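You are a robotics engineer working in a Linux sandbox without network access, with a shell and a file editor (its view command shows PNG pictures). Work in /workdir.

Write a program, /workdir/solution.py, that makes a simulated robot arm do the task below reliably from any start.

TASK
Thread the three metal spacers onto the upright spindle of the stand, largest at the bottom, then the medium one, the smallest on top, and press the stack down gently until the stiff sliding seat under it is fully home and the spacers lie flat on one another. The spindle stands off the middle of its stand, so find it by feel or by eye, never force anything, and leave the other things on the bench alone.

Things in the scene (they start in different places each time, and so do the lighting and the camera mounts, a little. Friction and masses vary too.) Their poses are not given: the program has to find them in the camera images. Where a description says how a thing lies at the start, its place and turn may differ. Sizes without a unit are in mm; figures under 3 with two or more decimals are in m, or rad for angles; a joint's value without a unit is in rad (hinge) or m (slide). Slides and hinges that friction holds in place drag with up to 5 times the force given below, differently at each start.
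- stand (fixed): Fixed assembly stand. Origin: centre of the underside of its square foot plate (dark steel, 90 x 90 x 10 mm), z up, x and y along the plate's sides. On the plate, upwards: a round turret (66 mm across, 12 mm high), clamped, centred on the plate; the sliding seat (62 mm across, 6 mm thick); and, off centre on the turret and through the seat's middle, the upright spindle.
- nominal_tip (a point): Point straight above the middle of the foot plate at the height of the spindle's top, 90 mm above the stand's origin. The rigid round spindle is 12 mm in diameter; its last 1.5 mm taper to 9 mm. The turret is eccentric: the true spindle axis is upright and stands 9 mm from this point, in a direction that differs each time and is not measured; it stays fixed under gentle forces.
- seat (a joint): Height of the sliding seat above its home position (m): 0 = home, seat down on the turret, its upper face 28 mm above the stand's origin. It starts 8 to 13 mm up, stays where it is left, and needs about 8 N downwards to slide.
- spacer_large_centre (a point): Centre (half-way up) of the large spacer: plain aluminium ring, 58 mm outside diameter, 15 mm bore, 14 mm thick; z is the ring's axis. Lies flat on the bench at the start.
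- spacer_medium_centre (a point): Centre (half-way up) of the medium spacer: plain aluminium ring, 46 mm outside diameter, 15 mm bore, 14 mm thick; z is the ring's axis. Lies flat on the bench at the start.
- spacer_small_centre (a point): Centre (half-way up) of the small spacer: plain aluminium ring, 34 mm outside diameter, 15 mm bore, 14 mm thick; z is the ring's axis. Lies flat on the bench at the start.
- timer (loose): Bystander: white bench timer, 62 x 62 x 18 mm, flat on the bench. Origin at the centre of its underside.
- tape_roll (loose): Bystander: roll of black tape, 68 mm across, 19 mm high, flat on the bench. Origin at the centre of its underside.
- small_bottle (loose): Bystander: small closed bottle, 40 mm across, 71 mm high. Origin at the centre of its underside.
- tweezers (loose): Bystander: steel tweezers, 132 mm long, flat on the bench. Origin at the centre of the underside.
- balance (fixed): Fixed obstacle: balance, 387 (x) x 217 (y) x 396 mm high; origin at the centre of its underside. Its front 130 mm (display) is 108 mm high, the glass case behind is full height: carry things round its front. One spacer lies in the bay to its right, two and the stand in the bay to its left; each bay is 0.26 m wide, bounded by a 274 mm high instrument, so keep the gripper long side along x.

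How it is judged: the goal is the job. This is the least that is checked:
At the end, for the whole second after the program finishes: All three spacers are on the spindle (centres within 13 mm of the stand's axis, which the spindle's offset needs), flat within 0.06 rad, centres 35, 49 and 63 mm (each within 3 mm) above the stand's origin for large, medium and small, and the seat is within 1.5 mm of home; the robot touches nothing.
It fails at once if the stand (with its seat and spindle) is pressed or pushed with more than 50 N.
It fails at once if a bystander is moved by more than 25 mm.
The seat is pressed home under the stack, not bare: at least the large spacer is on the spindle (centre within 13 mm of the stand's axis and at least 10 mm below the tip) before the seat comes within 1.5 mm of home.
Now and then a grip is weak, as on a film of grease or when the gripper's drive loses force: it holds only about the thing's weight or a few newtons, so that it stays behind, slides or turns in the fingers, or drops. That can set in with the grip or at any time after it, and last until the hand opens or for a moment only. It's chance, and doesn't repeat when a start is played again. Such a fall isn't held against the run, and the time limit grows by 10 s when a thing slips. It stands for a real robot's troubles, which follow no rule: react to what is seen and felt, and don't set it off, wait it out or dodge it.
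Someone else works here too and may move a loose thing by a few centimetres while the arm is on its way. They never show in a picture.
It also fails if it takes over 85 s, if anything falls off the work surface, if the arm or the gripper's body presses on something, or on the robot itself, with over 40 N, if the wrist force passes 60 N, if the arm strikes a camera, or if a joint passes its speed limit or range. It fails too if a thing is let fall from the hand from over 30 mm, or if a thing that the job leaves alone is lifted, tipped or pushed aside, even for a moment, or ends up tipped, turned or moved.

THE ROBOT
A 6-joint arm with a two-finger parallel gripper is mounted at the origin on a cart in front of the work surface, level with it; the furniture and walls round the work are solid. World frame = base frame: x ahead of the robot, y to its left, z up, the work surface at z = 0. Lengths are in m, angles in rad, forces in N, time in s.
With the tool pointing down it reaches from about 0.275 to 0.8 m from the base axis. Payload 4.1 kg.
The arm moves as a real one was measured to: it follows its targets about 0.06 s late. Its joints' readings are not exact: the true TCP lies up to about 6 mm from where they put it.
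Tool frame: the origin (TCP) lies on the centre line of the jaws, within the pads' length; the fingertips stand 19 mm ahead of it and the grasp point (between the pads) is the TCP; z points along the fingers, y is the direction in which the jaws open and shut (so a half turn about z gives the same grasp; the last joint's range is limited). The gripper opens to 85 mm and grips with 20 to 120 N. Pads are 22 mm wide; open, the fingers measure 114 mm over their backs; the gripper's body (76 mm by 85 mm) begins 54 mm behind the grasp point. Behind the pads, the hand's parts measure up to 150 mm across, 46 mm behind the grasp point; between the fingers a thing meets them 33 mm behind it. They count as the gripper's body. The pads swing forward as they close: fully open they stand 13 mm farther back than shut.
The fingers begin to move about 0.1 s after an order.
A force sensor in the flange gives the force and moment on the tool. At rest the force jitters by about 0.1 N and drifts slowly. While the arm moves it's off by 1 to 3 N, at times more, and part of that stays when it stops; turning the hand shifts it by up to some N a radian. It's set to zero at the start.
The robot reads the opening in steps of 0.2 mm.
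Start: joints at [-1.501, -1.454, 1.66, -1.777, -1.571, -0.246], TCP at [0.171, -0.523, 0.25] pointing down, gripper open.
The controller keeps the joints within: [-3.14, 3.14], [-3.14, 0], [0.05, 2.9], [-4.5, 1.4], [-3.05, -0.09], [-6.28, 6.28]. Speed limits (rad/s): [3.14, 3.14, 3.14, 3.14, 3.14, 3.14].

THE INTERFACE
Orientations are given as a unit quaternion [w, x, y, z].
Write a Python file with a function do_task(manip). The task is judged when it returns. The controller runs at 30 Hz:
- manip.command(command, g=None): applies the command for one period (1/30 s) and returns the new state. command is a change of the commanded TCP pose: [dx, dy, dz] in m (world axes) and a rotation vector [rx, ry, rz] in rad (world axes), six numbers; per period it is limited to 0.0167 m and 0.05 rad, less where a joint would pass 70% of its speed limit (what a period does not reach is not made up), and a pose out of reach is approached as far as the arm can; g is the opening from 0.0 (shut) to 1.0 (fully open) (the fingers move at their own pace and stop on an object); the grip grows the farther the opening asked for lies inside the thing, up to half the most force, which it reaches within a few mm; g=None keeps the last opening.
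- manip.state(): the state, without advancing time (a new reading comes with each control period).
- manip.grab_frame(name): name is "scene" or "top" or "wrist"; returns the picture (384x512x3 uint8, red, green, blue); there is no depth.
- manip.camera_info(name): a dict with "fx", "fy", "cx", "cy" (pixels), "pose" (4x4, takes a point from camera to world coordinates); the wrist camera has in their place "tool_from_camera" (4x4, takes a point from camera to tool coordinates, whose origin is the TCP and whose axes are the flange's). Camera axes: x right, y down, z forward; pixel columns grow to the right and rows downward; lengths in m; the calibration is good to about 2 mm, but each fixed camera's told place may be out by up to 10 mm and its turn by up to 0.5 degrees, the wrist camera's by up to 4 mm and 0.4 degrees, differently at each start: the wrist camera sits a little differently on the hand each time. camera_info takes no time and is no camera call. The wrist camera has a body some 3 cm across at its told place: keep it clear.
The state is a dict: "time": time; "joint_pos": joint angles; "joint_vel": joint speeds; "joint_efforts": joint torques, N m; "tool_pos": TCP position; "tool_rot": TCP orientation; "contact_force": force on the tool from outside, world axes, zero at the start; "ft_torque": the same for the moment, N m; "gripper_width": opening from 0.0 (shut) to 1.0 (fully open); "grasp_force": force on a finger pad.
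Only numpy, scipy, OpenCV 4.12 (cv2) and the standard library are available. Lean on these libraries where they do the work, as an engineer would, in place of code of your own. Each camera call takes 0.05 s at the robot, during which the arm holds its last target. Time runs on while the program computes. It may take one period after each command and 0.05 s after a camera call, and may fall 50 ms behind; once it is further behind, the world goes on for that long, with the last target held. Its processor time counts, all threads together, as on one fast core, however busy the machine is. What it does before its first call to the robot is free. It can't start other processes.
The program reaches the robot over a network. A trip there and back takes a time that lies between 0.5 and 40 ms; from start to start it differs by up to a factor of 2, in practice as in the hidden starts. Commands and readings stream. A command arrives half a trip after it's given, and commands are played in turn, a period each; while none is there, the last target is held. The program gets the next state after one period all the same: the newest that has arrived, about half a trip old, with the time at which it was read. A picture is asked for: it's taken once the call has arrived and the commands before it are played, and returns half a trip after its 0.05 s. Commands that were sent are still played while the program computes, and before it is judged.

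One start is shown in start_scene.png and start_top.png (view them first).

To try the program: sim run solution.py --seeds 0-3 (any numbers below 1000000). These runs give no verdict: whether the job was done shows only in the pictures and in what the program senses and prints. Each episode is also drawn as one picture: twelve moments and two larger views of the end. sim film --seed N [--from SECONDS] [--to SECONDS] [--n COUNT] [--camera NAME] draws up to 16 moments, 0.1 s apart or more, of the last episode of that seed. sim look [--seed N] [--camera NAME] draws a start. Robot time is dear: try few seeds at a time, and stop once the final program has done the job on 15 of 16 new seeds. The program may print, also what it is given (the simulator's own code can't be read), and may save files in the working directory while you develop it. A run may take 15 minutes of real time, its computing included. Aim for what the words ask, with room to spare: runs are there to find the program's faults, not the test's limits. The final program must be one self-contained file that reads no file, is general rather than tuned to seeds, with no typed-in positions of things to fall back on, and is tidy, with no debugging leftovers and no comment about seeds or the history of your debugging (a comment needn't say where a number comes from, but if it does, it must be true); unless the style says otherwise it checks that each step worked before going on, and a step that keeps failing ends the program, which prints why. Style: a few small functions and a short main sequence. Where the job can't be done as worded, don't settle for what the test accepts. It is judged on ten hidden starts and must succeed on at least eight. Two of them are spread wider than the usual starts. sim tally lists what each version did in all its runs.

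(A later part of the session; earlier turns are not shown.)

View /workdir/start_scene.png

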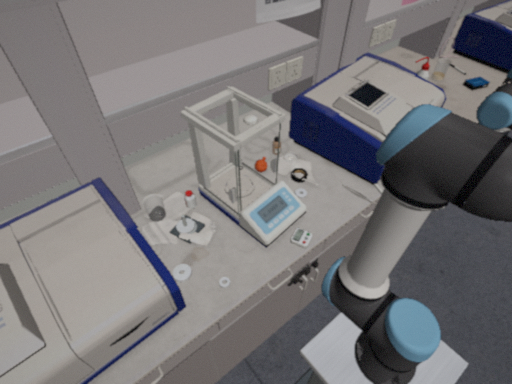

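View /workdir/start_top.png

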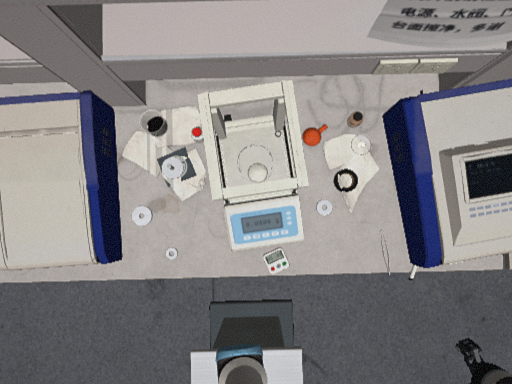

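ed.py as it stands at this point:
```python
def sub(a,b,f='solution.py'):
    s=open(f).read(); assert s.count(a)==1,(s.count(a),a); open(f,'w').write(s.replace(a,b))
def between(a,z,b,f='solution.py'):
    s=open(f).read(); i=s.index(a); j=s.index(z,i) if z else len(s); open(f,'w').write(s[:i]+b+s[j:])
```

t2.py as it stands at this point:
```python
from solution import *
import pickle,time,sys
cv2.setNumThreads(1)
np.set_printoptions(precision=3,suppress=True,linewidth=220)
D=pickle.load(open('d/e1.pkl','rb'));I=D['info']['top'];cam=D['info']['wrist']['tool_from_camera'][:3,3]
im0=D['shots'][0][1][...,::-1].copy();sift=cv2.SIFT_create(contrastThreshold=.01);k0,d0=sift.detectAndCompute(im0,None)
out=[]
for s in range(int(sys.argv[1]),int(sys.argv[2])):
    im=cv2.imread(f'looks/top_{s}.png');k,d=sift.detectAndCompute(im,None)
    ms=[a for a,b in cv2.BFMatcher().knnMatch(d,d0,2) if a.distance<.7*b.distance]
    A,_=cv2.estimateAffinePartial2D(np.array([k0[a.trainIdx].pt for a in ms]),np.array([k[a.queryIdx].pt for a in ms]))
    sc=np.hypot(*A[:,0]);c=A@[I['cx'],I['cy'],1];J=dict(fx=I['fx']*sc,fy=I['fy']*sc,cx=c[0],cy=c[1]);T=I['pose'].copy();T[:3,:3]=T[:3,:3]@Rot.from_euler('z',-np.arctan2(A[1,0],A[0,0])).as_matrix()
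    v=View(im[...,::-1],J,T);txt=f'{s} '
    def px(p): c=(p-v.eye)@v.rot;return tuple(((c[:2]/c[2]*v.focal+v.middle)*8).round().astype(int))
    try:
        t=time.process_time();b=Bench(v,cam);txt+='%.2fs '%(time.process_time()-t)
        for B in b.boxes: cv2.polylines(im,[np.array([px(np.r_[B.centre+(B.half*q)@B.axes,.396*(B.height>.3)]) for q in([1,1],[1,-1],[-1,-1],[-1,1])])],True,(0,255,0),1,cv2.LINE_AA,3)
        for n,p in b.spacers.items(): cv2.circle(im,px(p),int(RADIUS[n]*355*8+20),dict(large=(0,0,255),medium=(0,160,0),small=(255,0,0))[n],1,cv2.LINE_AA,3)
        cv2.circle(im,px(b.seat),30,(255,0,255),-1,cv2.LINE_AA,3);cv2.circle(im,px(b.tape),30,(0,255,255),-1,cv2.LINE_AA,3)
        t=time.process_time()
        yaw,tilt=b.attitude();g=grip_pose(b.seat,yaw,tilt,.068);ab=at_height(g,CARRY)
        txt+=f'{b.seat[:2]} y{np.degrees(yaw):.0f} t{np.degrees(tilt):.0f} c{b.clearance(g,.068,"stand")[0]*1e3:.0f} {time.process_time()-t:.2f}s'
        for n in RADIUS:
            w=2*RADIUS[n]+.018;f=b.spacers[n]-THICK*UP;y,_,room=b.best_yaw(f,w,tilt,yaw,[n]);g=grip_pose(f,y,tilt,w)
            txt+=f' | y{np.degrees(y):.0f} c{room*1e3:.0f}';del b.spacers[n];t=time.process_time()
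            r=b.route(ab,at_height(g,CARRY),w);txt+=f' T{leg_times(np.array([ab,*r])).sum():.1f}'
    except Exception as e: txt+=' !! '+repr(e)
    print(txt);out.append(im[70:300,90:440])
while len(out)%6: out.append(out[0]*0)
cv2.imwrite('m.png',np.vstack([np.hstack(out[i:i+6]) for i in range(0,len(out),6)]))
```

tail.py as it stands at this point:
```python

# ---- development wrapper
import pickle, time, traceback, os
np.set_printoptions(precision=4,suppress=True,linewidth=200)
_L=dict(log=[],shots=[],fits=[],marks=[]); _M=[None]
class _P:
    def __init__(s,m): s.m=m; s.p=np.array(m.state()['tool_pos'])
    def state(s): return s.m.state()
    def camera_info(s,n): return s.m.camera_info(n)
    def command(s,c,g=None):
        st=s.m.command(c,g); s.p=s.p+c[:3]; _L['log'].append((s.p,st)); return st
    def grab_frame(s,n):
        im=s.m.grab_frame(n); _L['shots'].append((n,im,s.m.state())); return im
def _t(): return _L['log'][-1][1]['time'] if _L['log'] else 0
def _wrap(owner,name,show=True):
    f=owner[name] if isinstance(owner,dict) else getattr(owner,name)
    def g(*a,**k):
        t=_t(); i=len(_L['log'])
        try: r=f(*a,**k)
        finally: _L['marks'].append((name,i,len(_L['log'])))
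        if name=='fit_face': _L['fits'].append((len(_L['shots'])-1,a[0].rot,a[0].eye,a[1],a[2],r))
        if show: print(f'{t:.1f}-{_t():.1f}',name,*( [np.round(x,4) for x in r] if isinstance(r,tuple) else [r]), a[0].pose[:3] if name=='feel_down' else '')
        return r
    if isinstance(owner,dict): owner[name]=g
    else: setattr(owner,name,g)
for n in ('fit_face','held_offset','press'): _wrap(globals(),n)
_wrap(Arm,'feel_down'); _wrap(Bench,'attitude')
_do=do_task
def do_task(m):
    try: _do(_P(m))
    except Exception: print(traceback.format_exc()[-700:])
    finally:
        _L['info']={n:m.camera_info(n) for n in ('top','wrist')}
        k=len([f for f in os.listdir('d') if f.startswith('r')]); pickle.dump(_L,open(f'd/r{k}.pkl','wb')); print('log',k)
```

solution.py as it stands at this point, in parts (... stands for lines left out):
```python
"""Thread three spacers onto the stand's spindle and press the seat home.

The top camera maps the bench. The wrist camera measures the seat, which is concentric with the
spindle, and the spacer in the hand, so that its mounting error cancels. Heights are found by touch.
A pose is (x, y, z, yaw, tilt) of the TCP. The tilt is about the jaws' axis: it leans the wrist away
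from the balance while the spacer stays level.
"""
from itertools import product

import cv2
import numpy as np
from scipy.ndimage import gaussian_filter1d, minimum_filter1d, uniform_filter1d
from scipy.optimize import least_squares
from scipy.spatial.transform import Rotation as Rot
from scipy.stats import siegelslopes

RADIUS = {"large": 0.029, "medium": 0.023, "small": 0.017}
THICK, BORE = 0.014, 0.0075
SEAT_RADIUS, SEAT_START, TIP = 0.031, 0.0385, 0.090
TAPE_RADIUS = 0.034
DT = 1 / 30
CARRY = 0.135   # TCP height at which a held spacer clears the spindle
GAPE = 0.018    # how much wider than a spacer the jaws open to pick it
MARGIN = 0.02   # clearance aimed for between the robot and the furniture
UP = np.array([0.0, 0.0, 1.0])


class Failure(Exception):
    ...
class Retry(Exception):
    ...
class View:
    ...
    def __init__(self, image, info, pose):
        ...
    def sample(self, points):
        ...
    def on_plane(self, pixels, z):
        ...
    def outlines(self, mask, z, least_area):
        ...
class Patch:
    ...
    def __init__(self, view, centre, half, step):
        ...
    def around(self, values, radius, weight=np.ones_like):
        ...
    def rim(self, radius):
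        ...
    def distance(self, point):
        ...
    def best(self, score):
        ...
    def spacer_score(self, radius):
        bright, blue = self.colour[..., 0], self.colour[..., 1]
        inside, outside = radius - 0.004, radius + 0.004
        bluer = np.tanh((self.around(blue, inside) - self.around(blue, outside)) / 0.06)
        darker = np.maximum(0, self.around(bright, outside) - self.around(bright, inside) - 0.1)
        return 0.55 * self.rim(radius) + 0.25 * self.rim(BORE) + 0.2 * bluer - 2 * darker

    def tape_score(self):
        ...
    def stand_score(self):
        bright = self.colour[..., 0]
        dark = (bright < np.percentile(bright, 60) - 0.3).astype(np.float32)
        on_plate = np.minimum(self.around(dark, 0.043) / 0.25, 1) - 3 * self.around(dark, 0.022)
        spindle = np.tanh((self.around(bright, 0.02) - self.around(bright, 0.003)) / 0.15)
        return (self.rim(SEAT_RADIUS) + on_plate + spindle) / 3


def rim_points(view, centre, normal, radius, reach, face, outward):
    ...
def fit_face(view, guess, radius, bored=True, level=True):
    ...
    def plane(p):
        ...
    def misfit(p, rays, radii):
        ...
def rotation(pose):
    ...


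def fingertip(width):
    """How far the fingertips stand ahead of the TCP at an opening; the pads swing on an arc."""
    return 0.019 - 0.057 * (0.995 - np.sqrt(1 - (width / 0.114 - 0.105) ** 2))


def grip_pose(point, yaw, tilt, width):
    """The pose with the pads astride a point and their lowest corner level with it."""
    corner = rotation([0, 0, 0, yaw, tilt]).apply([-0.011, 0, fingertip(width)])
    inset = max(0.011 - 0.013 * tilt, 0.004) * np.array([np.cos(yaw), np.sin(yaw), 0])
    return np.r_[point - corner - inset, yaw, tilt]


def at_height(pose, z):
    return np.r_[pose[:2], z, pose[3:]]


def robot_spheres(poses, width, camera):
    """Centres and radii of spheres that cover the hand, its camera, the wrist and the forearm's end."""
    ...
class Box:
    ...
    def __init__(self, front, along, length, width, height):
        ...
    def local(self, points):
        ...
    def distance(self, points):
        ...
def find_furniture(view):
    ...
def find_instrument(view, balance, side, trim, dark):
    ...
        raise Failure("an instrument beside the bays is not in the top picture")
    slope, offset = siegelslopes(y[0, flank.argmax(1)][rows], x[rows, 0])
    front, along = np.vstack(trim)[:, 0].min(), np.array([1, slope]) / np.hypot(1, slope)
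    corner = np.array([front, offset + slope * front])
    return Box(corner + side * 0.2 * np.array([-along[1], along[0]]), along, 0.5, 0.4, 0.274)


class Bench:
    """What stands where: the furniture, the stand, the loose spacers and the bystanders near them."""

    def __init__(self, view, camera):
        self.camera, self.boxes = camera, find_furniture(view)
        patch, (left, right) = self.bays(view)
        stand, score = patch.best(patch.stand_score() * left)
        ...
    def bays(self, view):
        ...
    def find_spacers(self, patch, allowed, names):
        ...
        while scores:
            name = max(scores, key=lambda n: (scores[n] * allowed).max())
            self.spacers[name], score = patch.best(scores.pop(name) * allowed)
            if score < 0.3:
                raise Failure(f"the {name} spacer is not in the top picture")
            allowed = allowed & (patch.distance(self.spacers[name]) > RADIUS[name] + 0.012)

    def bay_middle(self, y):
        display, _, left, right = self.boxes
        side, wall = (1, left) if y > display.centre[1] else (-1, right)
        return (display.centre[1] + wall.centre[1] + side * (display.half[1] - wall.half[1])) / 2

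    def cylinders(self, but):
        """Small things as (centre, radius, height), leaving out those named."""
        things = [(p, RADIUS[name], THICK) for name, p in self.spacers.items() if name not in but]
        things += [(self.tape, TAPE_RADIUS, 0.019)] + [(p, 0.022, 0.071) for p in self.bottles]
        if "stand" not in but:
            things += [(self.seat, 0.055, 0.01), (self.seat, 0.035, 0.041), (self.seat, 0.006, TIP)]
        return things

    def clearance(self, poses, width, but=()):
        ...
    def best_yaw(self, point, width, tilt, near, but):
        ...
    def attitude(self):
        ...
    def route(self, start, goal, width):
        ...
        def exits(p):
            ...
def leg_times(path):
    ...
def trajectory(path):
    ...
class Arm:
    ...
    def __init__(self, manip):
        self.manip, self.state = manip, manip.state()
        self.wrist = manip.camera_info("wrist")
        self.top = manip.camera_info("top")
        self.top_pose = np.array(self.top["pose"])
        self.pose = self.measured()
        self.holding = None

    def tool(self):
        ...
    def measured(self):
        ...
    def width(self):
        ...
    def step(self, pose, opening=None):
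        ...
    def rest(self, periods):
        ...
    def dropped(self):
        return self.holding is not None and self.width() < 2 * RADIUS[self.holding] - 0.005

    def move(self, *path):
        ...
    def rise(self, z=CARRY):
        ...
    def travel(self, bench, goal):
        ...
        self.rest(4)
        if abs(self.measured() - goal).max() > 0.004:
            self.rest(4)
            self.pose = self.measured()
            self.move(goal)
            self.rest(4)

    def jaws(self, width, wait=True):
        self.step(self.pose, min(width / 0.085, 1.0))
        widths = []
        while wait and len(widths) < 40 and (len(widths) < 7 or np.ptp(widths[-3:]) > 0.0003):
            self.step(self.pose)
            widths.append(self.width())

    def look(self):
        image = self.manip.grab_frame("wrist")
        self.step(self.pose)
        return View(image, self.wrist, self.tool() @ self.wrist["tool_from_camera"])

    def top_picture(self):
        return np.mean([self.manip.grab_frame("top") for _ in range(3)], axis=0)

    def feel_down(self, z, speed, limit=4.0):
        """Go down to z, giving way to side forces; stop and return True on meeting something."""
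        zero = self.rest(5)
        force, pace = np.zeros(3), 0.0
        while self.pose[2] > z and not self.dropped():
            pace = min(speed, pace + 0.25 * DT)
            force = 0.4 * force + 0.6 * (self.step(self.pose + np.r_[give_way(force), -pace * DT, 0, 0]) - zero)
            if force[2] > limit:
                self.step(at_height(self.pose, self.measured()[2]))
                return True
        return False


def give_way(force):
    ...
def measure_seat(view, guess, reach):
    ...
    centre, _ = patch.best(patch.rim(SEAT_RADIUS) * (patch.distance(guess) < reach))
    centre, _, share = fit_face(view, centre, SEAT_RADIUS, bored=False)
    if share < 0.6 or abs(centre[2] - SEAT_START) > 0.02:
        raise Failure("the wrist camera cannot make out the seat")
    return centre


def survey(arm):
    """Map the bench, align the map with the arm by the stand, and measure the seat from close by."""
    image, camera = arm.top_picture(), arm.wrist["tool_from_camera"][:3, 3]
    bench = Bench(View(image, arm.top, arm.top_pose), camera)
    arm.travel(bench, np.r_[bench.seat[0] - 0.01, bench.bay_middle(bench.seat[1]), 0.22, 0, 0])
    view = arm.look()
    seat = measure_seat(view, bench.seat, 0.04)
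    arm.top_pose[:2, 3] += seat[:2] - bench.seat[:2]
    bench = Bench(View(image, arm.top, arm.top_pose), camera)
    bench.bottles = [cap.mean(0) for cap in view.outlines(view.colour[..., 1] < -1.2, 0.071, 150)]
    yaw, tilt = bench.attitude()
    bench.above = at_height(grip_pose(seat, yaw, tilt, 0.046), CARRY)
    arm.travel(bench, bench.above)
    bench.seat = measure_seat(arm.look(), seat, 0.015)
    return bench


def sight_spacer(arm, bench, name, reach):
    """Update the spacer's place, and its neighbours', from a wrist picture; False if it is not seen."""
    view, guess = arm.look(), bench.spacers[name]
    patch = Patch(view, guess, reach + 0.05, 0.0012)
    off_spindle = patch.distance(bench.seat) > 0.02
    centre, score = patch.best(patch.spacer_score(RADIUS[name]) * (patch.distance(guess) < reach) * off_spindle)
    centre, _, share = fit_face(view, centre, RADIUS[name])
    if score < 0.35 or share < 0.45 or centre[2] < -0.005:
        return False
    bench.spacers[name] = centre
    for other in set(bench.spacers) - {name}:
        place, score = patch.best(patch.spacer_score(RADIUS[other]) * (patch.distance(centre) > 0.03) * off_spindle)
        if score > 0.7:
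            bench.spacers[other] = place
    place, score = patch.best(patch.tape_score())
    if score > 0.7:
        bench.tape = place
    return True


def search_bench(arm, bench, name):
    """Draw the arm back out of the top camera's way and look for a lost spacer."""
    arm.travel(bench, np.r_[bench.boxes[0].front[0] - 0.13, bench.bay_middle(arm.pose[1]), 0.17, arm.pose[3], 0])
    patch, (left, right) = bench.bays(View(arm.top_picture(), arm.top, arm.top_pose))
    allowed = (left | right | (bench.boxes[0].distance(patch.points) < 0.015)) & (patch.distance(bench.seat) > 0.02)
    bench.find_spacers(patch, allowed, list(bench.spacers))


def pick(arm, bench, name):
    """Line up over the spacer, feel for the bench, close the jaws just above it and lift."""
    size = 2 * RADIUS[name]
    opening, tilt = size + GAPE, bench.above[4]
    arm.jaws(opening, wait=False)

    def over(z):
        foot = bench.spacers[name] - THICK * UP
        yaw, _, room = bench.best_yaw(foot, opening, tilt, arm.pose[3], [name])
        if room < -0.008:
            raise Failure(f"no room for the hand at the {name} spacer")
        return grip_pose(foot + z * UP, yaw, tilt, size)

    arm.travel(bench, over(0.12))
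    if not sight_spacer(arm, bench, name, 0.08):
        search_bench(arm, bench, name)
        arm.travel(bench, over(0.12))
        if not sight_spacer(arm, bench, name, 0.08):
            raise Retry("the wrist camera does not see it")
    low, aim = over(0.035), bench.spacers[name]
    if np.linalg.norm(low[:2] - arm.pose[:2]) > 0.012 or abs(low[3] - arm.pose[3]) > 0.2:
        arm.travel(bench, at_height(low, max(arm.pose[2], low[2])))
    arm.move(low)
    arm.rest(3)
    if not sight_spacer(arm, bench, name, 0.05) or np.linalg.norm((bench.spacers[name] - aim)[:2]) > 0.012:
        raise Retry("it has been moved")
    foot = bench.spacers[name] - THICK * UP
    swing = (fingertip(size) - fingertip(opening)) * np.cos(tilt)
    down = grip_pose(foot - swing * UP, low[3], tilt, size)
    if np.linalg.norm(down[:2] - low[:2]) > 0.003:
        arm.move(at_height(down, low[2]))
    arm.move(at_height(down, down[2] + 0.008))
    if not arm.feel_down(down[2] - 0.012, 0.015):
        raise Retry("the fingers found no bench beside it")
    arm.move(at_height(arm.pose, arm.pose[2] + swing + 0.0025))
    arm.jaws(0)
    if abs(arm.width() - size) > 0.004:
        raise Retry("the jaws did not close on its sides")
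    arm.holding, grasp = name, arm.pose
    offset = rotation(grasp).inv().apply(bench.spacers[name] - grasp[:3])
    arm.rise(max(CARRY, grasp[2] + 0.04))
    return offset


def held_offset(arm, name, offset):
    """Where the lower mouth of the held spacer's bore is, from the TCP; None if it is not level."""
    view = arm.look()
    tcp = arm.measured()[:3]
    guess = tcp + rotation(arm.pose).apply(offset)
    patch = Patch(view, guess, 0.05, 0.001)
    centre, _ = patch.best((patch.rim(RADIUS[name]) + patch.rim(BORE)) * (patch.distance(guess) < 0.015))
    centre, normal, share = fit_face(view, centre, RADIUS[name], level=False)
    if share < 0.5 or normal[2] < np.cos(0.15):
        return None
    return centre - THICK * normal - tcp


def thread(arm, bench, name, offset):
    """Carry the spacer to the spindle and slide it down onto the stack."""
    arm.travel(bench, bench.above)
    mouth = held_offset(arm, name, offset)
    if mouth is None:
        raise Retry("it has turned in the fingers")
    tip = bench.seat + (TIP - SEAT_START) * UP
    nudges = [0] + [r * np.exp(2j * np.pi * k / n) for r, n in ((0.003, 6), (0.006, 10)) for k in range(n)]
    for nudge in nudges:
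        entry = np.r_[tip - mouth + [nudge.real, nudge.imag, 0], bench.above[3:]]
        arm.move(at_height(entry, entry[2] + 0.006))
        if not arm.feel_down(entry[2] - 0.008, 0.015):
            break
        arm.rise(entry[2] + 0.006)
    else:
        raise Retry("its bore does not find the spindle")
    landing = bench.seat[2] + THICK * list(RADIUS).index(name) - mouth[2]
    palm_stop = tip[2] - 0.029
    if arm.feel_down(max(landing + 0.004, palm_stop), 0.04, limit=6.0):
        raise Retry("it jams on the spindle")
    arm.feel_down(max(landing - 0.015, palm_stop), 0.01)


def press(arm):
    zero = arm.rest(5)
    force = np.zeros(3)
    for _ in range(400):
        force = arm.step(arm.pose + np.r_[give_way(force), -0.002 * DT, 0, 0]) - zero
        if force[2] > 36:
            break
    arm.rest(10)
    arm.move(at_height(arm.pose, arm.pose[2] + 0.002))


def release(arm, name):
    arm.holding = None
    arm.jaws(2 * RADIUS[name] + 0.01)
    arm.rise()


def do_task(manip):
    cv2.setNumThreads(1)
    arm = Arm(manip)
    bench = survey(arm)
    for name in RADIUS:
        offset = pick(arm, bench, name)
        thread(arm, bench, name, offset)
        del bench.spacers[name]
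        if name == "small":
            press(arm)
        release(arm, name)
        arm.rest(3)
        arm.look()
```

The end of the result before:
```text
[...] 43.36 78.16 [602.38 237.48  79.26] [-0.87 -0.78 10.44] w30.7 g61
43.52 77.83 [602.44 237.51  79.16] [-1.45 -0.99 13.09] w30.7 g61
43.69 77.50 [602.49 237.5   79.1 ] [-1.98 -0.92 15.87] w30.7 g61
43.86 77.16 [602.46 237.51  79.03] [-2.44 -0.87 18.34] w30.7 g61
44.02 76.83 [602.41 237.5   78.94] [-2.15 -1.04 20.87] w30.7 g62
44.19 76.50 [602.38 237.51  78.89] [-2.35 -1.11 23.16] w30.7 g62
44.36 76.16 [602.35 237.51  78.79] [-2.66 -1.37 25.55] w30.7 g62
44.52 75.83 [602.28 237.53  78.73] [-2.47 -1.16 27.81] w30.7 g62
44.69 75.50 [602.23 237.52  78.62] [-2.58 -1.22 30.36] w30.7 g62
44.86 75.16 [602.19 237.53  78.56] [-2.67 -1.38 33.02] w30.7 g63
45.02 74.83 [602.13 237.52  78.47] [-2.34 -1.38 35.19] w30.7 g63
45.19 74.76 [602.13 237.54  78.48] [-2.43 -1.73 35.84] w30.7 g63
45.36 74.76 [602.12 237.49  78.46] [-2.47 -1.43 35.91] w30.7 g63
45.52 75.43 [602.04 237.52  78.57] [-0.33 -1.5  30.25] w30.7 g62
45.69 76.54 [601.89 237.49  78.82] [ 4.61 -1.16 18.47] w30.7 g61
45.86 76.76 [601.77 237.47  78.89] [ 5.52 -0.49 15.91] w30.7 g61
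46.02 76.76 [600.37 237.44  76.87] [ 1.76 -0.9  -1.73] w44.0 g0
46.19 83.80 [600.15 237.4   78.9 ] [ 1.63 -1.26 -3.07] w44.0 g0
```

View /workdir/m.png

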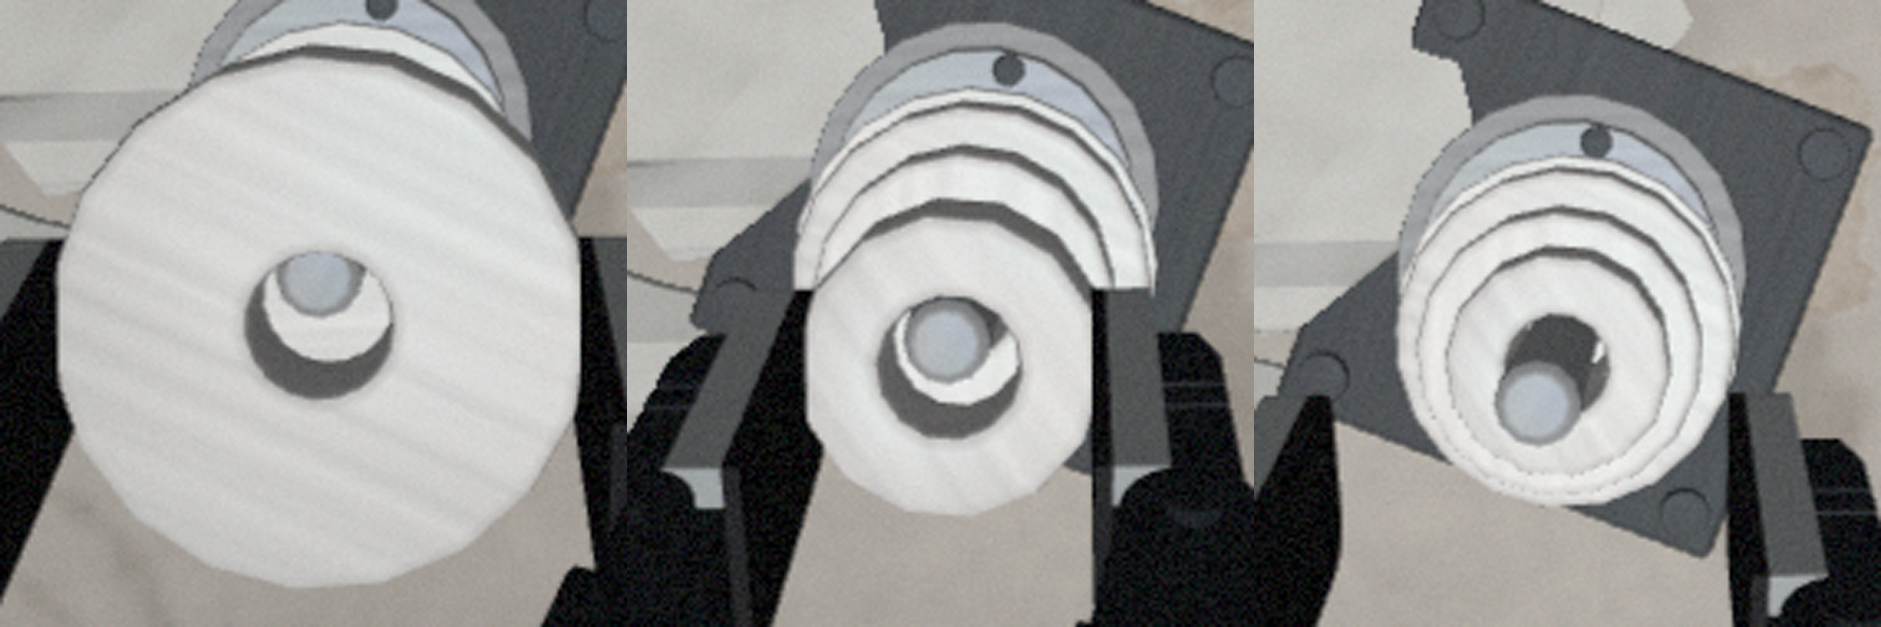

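```bash
cd /workdir; python3 - <<'E'
from ed import *
between("RADIUS = {","TAPE_RADIUS =",'''RADIUS = {"large": 0.029, "medium": 0.023, "small": 0.017}
FACE = {name: r - 0.00093 for name, r in RADIUS.items()}  # radii as seen, inside the chamfers
BORE, SEAT_FACE = 0.00785, 0.0305                         # likewise
THICK, SEAT_START, TIP = 0.014, 0.0385, 0.090
''')
s=open('solution.py').read().replace("SEAT_RADIUS","SEAT_FACE");open('solution.py','w').write(s)
sub("UP = np","PRESS_LIMIT = 44.0\nUP = np")
sub("inside, outside = radius - 0.004, radius + 0.004","inside, outside = radius - 0.0035, radius + 0.0045")
between("class Bench:","    def bay_middle",'''def find_timer(patch, allowed):
    """The timer: a white border round a dark display, beside a red button."""
    bright, blue = cv2.split(patch.colour)
    button, _ = patch.best(np.where(allowed, -blue, -np.inf))
    border = patch.around(bright, 0.028) - patch.around(bright, 0.008)
    return patch.best(np.where(abs(patch.distance(button) - 0.024) < 0.006, border, -np.inf))[0]


def find_tweezers(patch, allowed):
    """Points along the tweezers, the clearest thin line on the bench."""
    bright = patch.colour[..., 0].copy()
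    thin = np.minimum(cv2.morphologyEx(bright, cv2.MORPH_CLOSE, np.ones((1, 7)))
                      - cv2.morphologyEx(bright, cv2.MORPH_OPEN, np.ones((1, 7))), 0.06) * allowed
    lines = []
    for turn in np.radians(np.arange(-32, 33, 4)):
        line = np.outer(np.linspace(-0.06, 0.06, 7), [np.cos(turn), np.sin(turn), 0])
        ends = (32 + line[[0, -1], :2] / patch.step).round().astype(int)
        centre, score = patch.best(cv2.filter2D(thin, -1, cv2.line(np.zeros((65, 65)), *ends, 1)))
        lines.append((score, centre + line))
    return max(lines, key=lambda found: found[0])[1]


class Bench:
    """What stands where: the furniture, the stand, the loose spacers and the bystanders."""

    def __init__(self, view, camera):
        self.camera, self.boxes = camera, find_furniture(view)
        self.spacers, self.bystanders, self.above = {}, {}, None
        patch, free = self.free_area(view)
        stand, score = patch.best(patch.stand_score() * free * (self.boxes[0].local(patch.points)[..., 1] > 0.1))
        if score < 0.4:
            raise Failure("the stand is not in the top picture")
        self.seat = stand + (view.eye - stand) * (SEAT_START - THICK) / (view.eye[2] - THICK)
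        self.metal = np.median(patch.colour[abs(patch.distance(stand) - 0.02) < 0.005], axis=0)

    def free_area(self, view):
        """The bench round the balance, and a mask of where loose things can lie within reach."""
        patch = Patch(view, np.r_[self.boxes[0].front + [0.1, 0], THICK], (0.24, 0.46), 0.002)
        free = np.min([box.distance(patch.points) for box in self.boxes], axis=0) > 0.012
        return patch, free & (patch.distance([0, 0]) < 0.8)

    def find_bystanders(self, top, wrist):
        """Note each bystander as (centres, radius, height); the bottle's red cap shows from the wrist."""
        patch, free = self.free_area(top)
        ahead, side = self.boxes[0].local(patch.points).transpose(2, 0, 1)
        caps = wrist.outlines(wrist.colour[..., 1] < -1.2, 0.071, 150)
        self.bystanders = {"tape": ([patch.best(patch.tape_score() * free)[0]], TAPE_RADIUS, 0.019),
                           "timer": ([find_timer(patch, free & (ahead < 0))], 0.04, 0.018),
                           "tweezers": (find_tweezers(patch, free & (side < -0.17) & (ahead < 0.05)), 0.011, 0.008),
                           "bottle": ([cap.mean(0) for cap in caps], 0.022, 0.071)}

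    def spacer_scores(self, patch):
        """How much each point looks like each loose spacer; they have the seat's colour."""
        metal = np.exp(-0.5 * (((patch.colour - self.metal) / [0.15, 0.08]) ** 2).sum(2)).astype(np.float32)
        return {name: 0.7 * patch.spacer_score(FACE[name])
                + 0.3 * (patch.around(metal, r - 0.004) - patch.around(metal, r + 0.004)) for name, r in RADIUS.items()}

    def find_spacers(self, view, names):
        """Find spacers in a top picture, clearest first, on the bench or fallen onto the display."""
        display = self.boxes[0]
        patch, free = self.free_area(view)
        free &= (patch.distance(self.seat) > 0.035) & (patch.distance(self.bystanders["tape"][0][0]) > 0.02)
        ledge = Patch(view, np.r_[display.centre, display.height + THICK], (0.1, 0.14), 0.002)
        scores, fallen, names = self.spacer_scores(patch), self.spacer_scores(ledge), list(names)
        while names:
            name = max(names, key=lambda n: (scores[n] * free).max())
            place, score = max(patch.best(scores[name] * free),
                               ledge.best(0.75 * fallen[name] * (display.distance(ledge.points) < THICK + 0.001)),
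                               key=lambda found: found[1])
            if score < 0.3:
                raise Failure(f"the {name} spacer is not in the top picture")
            self.spacers[name] = place
            names.remove(name)
            free &= patch.distance(place) > RADIUS[name] + 0.008

''')
between("        things += [(self.tape","        if \"stand\" not in",'''        things += [(p, radius, height) for centres, radius, height in self.bystanders.values() for p in centres]
''')
sub("2 * RADIUS[self.holding] - 0.005","2 * RADIUS[self.holding] - 0.008")
between("    def jaws","    def look",'''    def jaws(self, width, wait=True):
        self.step(self.pose, min(width / 0.085, 1.0))
        for _ in range(25 * wait):
            if abs(self.width() - width) > 0.002:
                self.step(self.pose)

    def grip(self, size):
        """Close on a thing, slowly over the last millimetres; True if it is held firmly by its sides."""
        for width in np.r_[np.full(3, size + 0.004), np.linspace(size + 0.003, size - 0.008, 12), np.zeros(6)]:
            self.step(self.pose, width / 0.085)
        return -0.007 < self.width() - size < 0.002 and self.state["grasp_force"] > 15

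''')
sub("speed, limit=4.0","speed, limit=3.0")
between("def survey",None,'''def survey(arm):
    """Map the bench, align the map with the arm by the stand, and measure the seat from close by."""
    image, camera = arm.top_picture(), arm.wrist["tool_from_camera"][:3, 3]
    bench = Bench(View(image, arm.top, arm.top_pose), camera)
    arm.travel(bench, np.r_[bench.seat[0] + 0.02, bench.bay_middle(bench.seat[1]), 0.23, 0, 0])
    wrist = arm.look()
    seat = measure_seat(wrist, bench.seat, 0.04)
    arm.top_pose[:2, 3] += seat[:2] - bench.seat[:2]
    top = View(image, arm.top, arm.top_pose)
    bench = Bench(top, camera)
    bench.find_bystanders(top, wrist)
    bench.find_spacers(top, RADIUS)
    bench.above = at_height(grip_pose(seat, *bench.attitude(), 0.046), CARRY)
    arm.jaws(0.068, wait=False)
    arm.travel(bench, bench.above)
    bench.seat = measure_seat(arm.look(), seat, 0.015)
    return bench


def sight_spacer(arm, bench, name, reach):
    """Update the spacer's place, and its neighbours', from a wrist picture; False if it is not seen."""
    view, guess = arm.look(), bench.spacers[name]
    patch = Patch(view, guess, reach + 0.05, 0.0012)
    off_spindle = patch.distance(bench.seat) > 0.03
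    centre, score = patch.best(patch.spacer_score(FACE[name]) * (patch.distance(guess) < reach) * off_spindle)
    centre, _, share = fit_face(view, centre, FACE[name])
    if score < 0.35 or share < 0.4 or not -0.015 < centre[2] - guess[2] < 0.035:
        return False
    bench.spacers[name] = centre
    for other in set(bench.spacers) - {name}:
        place, score = patch.best(patch.spacer_score(FACE[other]) * (patch.distance(centre) > 0.03) * off_spindle)
        if score > 0.7:
            bench.spacers[other] = place
    place, score = patch.best(patch.tape_score())
    if score > 0.7:
        bench.bystanders["tape"][0][0] = place
    return True


def search_bench(arm, bench):
    """Draw the arm back out of the top camera's way and find the loose spacers anew."""
    arm.travel(bench, np.r_[bench.boxes[0].front[0] - 0.13, bench.bay_middle(arm.pose[1]), 0.17, arm.pose[3], 0])
    bench.find_spacers(View(arm.top_picture(), arm.top, arm.top_pose), bench.spacers)


def over_spacer(arm, bench, name, height):
    """The pose with the fingertips at a height above what the spacer lies on."""
    size, tilt, foot = 2 * RADIUS[name], bench.above[4], bench.spacers[name] - THICK * UP
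    yaw, _, room = bench.best_yaw(foot, size + GAPE, tilt, arm.pose[3], [name])
    if room < -0.008:
        raise Failure(f"no room for the hand at the {name} spacer")
    return grip_pose(foot + height * UP, yaw, tilt, size)


def line_up(arm, bench, name):
    """Bring the open jaws just above the spacer, looking on the way in case it has been moved."""
    arm.jaws(2 * RADIUS[name] + GAPE, wait=False)
    arm.travel(bench, over_spacer(arm, bench, name, 0.12))
    if not sight_spacer(arm, bench, name, 0.08):
        search_bench(arm, bench)
        raise Retry("it is not where it was")
    low, aim = over_spacer(arm, bench, name, 0.03), bench.spacers[name]
    if np.linalg.norm(low[:2] - arm.pose[:2]) > 0.012 or abs(low[3] - arm.pose[3]) > 0.2:
        arm.travel(bench, at_height(low, arm.pose[2]))
    arm.move(low)
    arm.rest(4)
    if not sight_spacer(arm, bench, name, 0.05) or np.linalg.norm((bench.spacers[name] - aim)[:2]) > 0.012:
        raise Retry("it has been moved")


def pick(arm, bench, name):
    """Feel for the bench beside the spacer, close the jaws just above it and lift."""
    size, (yaw, tilt) = 2 * RADIUS[name], arm.pose[3:]
    swing = (fingertip(size) - fingertip(size + GAPE)) * np.cos(tilt)
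    down = grip_pose(bench.spacers[name] - (THICK + swing) * UP, yaw, tilt, size)
    arm.move(at_height(down, down[2] + 0.02))
    if arm.feel_down(down[2] + 0.008, 0.018, limit=4.0):
        raise Retry("the fingers met something beside it")
    if not arm.feel_down(down[2] - 0.012, 0.008):
        raise Retry("the fingers found no bench beside it")
    arm.move(at_height(arm.pose, arm.pose[2] + swing + toe_gap(tilt)))
    if not arm.grip(size):
        raise Retry("the grip is not firm")
    arm.holding, arm.grasp = name, arm.pose
    arm.rise(max(CARRY, arm.pose[2] + 0.04))


def held_mouth(arm, bench, name):
    """Where the lower mouth of the held spacer's bore is, relative to the TCP."""
    view, tcp = arm.look(), arm.measured()[:3]
    guess = tcp + (rotation(arm.pose) * rotation(arm.grasp).inv()).apply(bench.spacers[name] - arm.grasp[:3])
    patch = Patch(view, guess, 0.05, 0.001)
    centre, _ = patch.best((patch.rim(FACE[name]) + patch.rim(BORE)) * (patch.distance(guess) < 0.015))
    centre, normal, share = fit_face(view, centre, FACE[name], level=False)
    if share < 0.6 or normal[2] < np.cos(0.13):
        raise Retry("it has turned in the fingers")
    return centre - THICK * normal - tcp


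def thread(arm, bench, name):
    """Carry the spacer to the spindle, get its bore over the tip and slide it down onto the stack."""
    arm.travel(bench, bench.above)
    tip, tilt = bench.seat + (TIP - SEAT_START) * UP, bench.above[4]
    for nudge in [0, *(0.0035 * np.exp(1j * np.radians([0, 180, 60, 240, 120, 300]) + 1j * bench.above[3]))]:
        mouth = held_mouth(arm, bench, name)
        entry = np.r_[tip - mouth + [nudge.real, nudge.imag, 0], bench.above[3:]]
        arm.move(at_height(entry, entry[2] + 0.006))
        if not arm.feel_down(entry[2] - 0.008, 0.012, limit=4.0):
            break
        print(f"{name} spacer: it met the spindle's tip")
        arm.rise(entry[2] + 0.008)
        arm.rest(4)
    else:
        raise Retry("its bore does not find the spindle")
    landing = stack_top(bench, name)[2] - THICK - mouth[2]
    # The spindle must not reach the palm, so the large spacer may slide its last few mm by itself.
    lowest = entry[2] + 0.0035 - toe_gap(tilt) - (fingertip(2 * RADIUS[name]) + 0.033) / np.cos(tilt)
    if arm.feel_down(max(landing + 0.005, lowest), 0.03, limit=6.0):
        raise Retry("it jams on the spindle")
    arm.feel_down(max(landing - 0.008, lowest), 0.008)


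def stack_top(bench, name):
    """The middle of a spacer's upper face once it is on the spindle, before the stack is pressed."""
    return bench.seat + THICK * (1 + list(RADIUS).index(name)) * UP


def stack_error(arm, bench, name, sunk=0.0):
    """Look at the stack: how far the spacer's face is from where it should be."""
    arm.travel(bench, bench.above)
    expected = stack_top(bench, name) - sunk * UP
    centre, _, share = fit_face(arm.look(), expected, FACE[name])
    return np.linalg.norm(centre - expected) if share > 0.4 else np.inf


def release(arm, name):
    arm.holding = None
    arm.jaws(max(arm.width(), 2 * RADIUS[name] + 0.01))
    arm.rise()


def put_back(arm, bench):
    """Set a badly held spacer down where it was picked up."""
    arm.rise()
    arm.travel(bench, at_height(arm.grasp, max(CARRY, arm.grasp[2] + 0.04)))
    arm.move(at_height(arm.grasp, arm.grasp[2] + 0.035))
    arm.feel_down(arm.grasp[2], 0.02, limit=6.0)


def place(arm, bench, name):
    """Get one spacer onto the spindle, starting over when it slips, turns or has been moved."""
    for _ in range(5):
        try:
            line_up(arm, bench, name)
            pick(arm, bench, name)
            thread(arm, bench, name)
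        except Retry as trouble:
            print(f"{name} spacer: {trouble}")
            if arm.holding and not arm.dropped():
                with suppress(Retry):
                    put_back(arm, bench)
        carried = arm.holding and np.linalg.norm(arm.pose[:2] - arm.grasp[:2]) > 0.02
        release(arm, name)
        if carried and np.linalg.norm(arm.pose[:2] - bench.above[:2]) < 0.03 and stack_error(arm, bench, name) < 0.004:
            del bench.spacers[name]
            return
        if carried:
            search_bench(arm, bench)
    raise Failure(f"the {name} spacer could not be threaded")


def push_home(arm):
    """Push down until the force climbs well above the seat's drag; return how far the stack sank."""
    zero = arm.rest(5)
    force, heights, loads = np.zeros(3), [arm.measured()[2]], [0.0]
    while loads[-1] < PRESS_LIMIT and heights[0] - heights[-1] < 0.018 and len(loads) < 450:
        speed = np.clip(0.0003 * (PRESS_LIMIT + 1 - loads[-1]), 0.0008, 0.005)
        force = arm.step(arm.pose + np.r_[give_way(force), -speed * DT, 0, 0]) - zero
        heights.append(arm.measured()[2])
        loads.append(np.linalg.norm(force))
        sliding = np.array(loads)[np.array(heights) > heights[-1] + 0.001]
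        if heights[0] - heights[-1] > 0.005 and loads[-1] > sliding.max() + 7:
            break
    return heights[0] - heights[-1]


def press(arm, bench):
    """Press the stack home with the fingertips on the small spacer, either side of the spindle."""
    yaw, tilt = bench.above[3:]
    pose = grip_pose(stack_top(bench, "small"), yaw, tilt, 0.019, inset=0.011 * (tilt < 0.05))
    pose[:3] += rotation(pose).apply([0, -arm.camera_shift, 0])
    arm.jaws(0.019)
    arm.move(at_height(pose, CARRY - 0.005))
    arm.move(at_height(pose, pose[2] + 0.02))
    if arm.feel_down(pose[2] + 0.007, 0.018, limit=4.0) or not arm.feel_down(pose[2] - 0.015, 0.006):
        raise Failure("the fingertips did not find the top of the stack")
    arm.move(at_height(arm.pose, arm.pose[2] + 0.0005))
    sunk = push_home(arm) - 0.001
    arm.rise()
    arm.jaws(0.06)
    if sunk < 0.006 or stack_error(arm, bench, "small", sunk) > 0.005:
        raise Failure(f"the seat is not home: the fingers sank {1000 * sunk:.1f} mm")
    print(f"Done: three spacers threaded, seat pressed {1000 * sunk:.1f} mm down to its stop")


def do_task(manip):
    cv2.setNumThreads(1)
    arm = Arm(manip)
    try:
        bench = survey(arm)
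        for name in RADIUS:
            place(arm, bench, name)
        press(arm, bench)
    except Failure as reason:
        print(f"Stopped: {reason}")
''')
sub('''    return centre - THICK * normal - tcp''','''    arm.camera_shift = rotation(arm.pose).inv().apply(centre - tcp)[1]
    return centre - THICK * normal - tcp''')
sub("        self.holding = None\n\n","        self.holding, self.grasp = None, None  # the spacer in the hand, and the pose it was gripped at\n        self.camera_shift = 0.0                # how far off the jaws' middle the camera sees a held spacer\n\n")
between("def grip_pose","def at_height",'''def toe_gap(tilt):
    """How far above a spacer's underside the fingertips grip it."""
    return 0.004 - 0.003 * tilt


def grip_pose(point, yaw, tilt, width, inset=None):
    """The pose with the pads astride a point, their lowest corner level with it and an inset away."""
    inset = max(0.011 - 0.013 * tilt, 0.004) if inset is None else inset
    corner = rotation([0, 0, 0, yaw, tilt]).apply([-0.011, 0, fingertip(width)])
    return np.r_[point - corner - inset * np.array([np.cos(yaw), np.sin(yaw), 0]), yaw, tilt]


''')
sub("from itertools","from contextlib import suppress\nfrom itertools")
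sub("b=Bench(v,cam);","b=Bench(v,cam);b.find_bystanders(v,v);b.find_spacers(v,RADIUS);","t2.py")
sub("cv2.circle(im,px(b.tape),30,(0,255,255),-1,cv2.LINE_AA,3)","[cv2.circle(im,px(np.r_[p[:2],.014]),int(r*355*8),(0,200,255),1,cv2.LINE_AA,3) for c,r,h in b.bystanders.values() for p in c]","t2.py")
sub("im[70:300,90:440]","im[130:290,100:430]","t2.py")
sub("('fit_face','held_offset','press')","('fit_face','push_home','stack_error')","tail.py")
E
OMP_NUM_THREADS=1 python3 t2.py 0 60 | grep -E '!!|c-|c[0-9] |c1[0-4] |^0 '
```

View /workdir/m.png

```text
0 0.39s [0.598 0.242] y-80 t15 c19 0.08s | y-90 c38 T0.5 | y-90 c53 T1.8 | y-90 c54 T0.4
47 0.43s [0.605 0.189] y-50 t20 c23 0.09s | y-90 c36 T0.6 | y90 c35 T1.8 | y10 c9 T1.6
59 0.43s [0.64  0.133] y-40 t30 c16 0.08s | y90 c61 T1.7 | y-90 c41 T0.8 | y-80 c-3 T1.9
```

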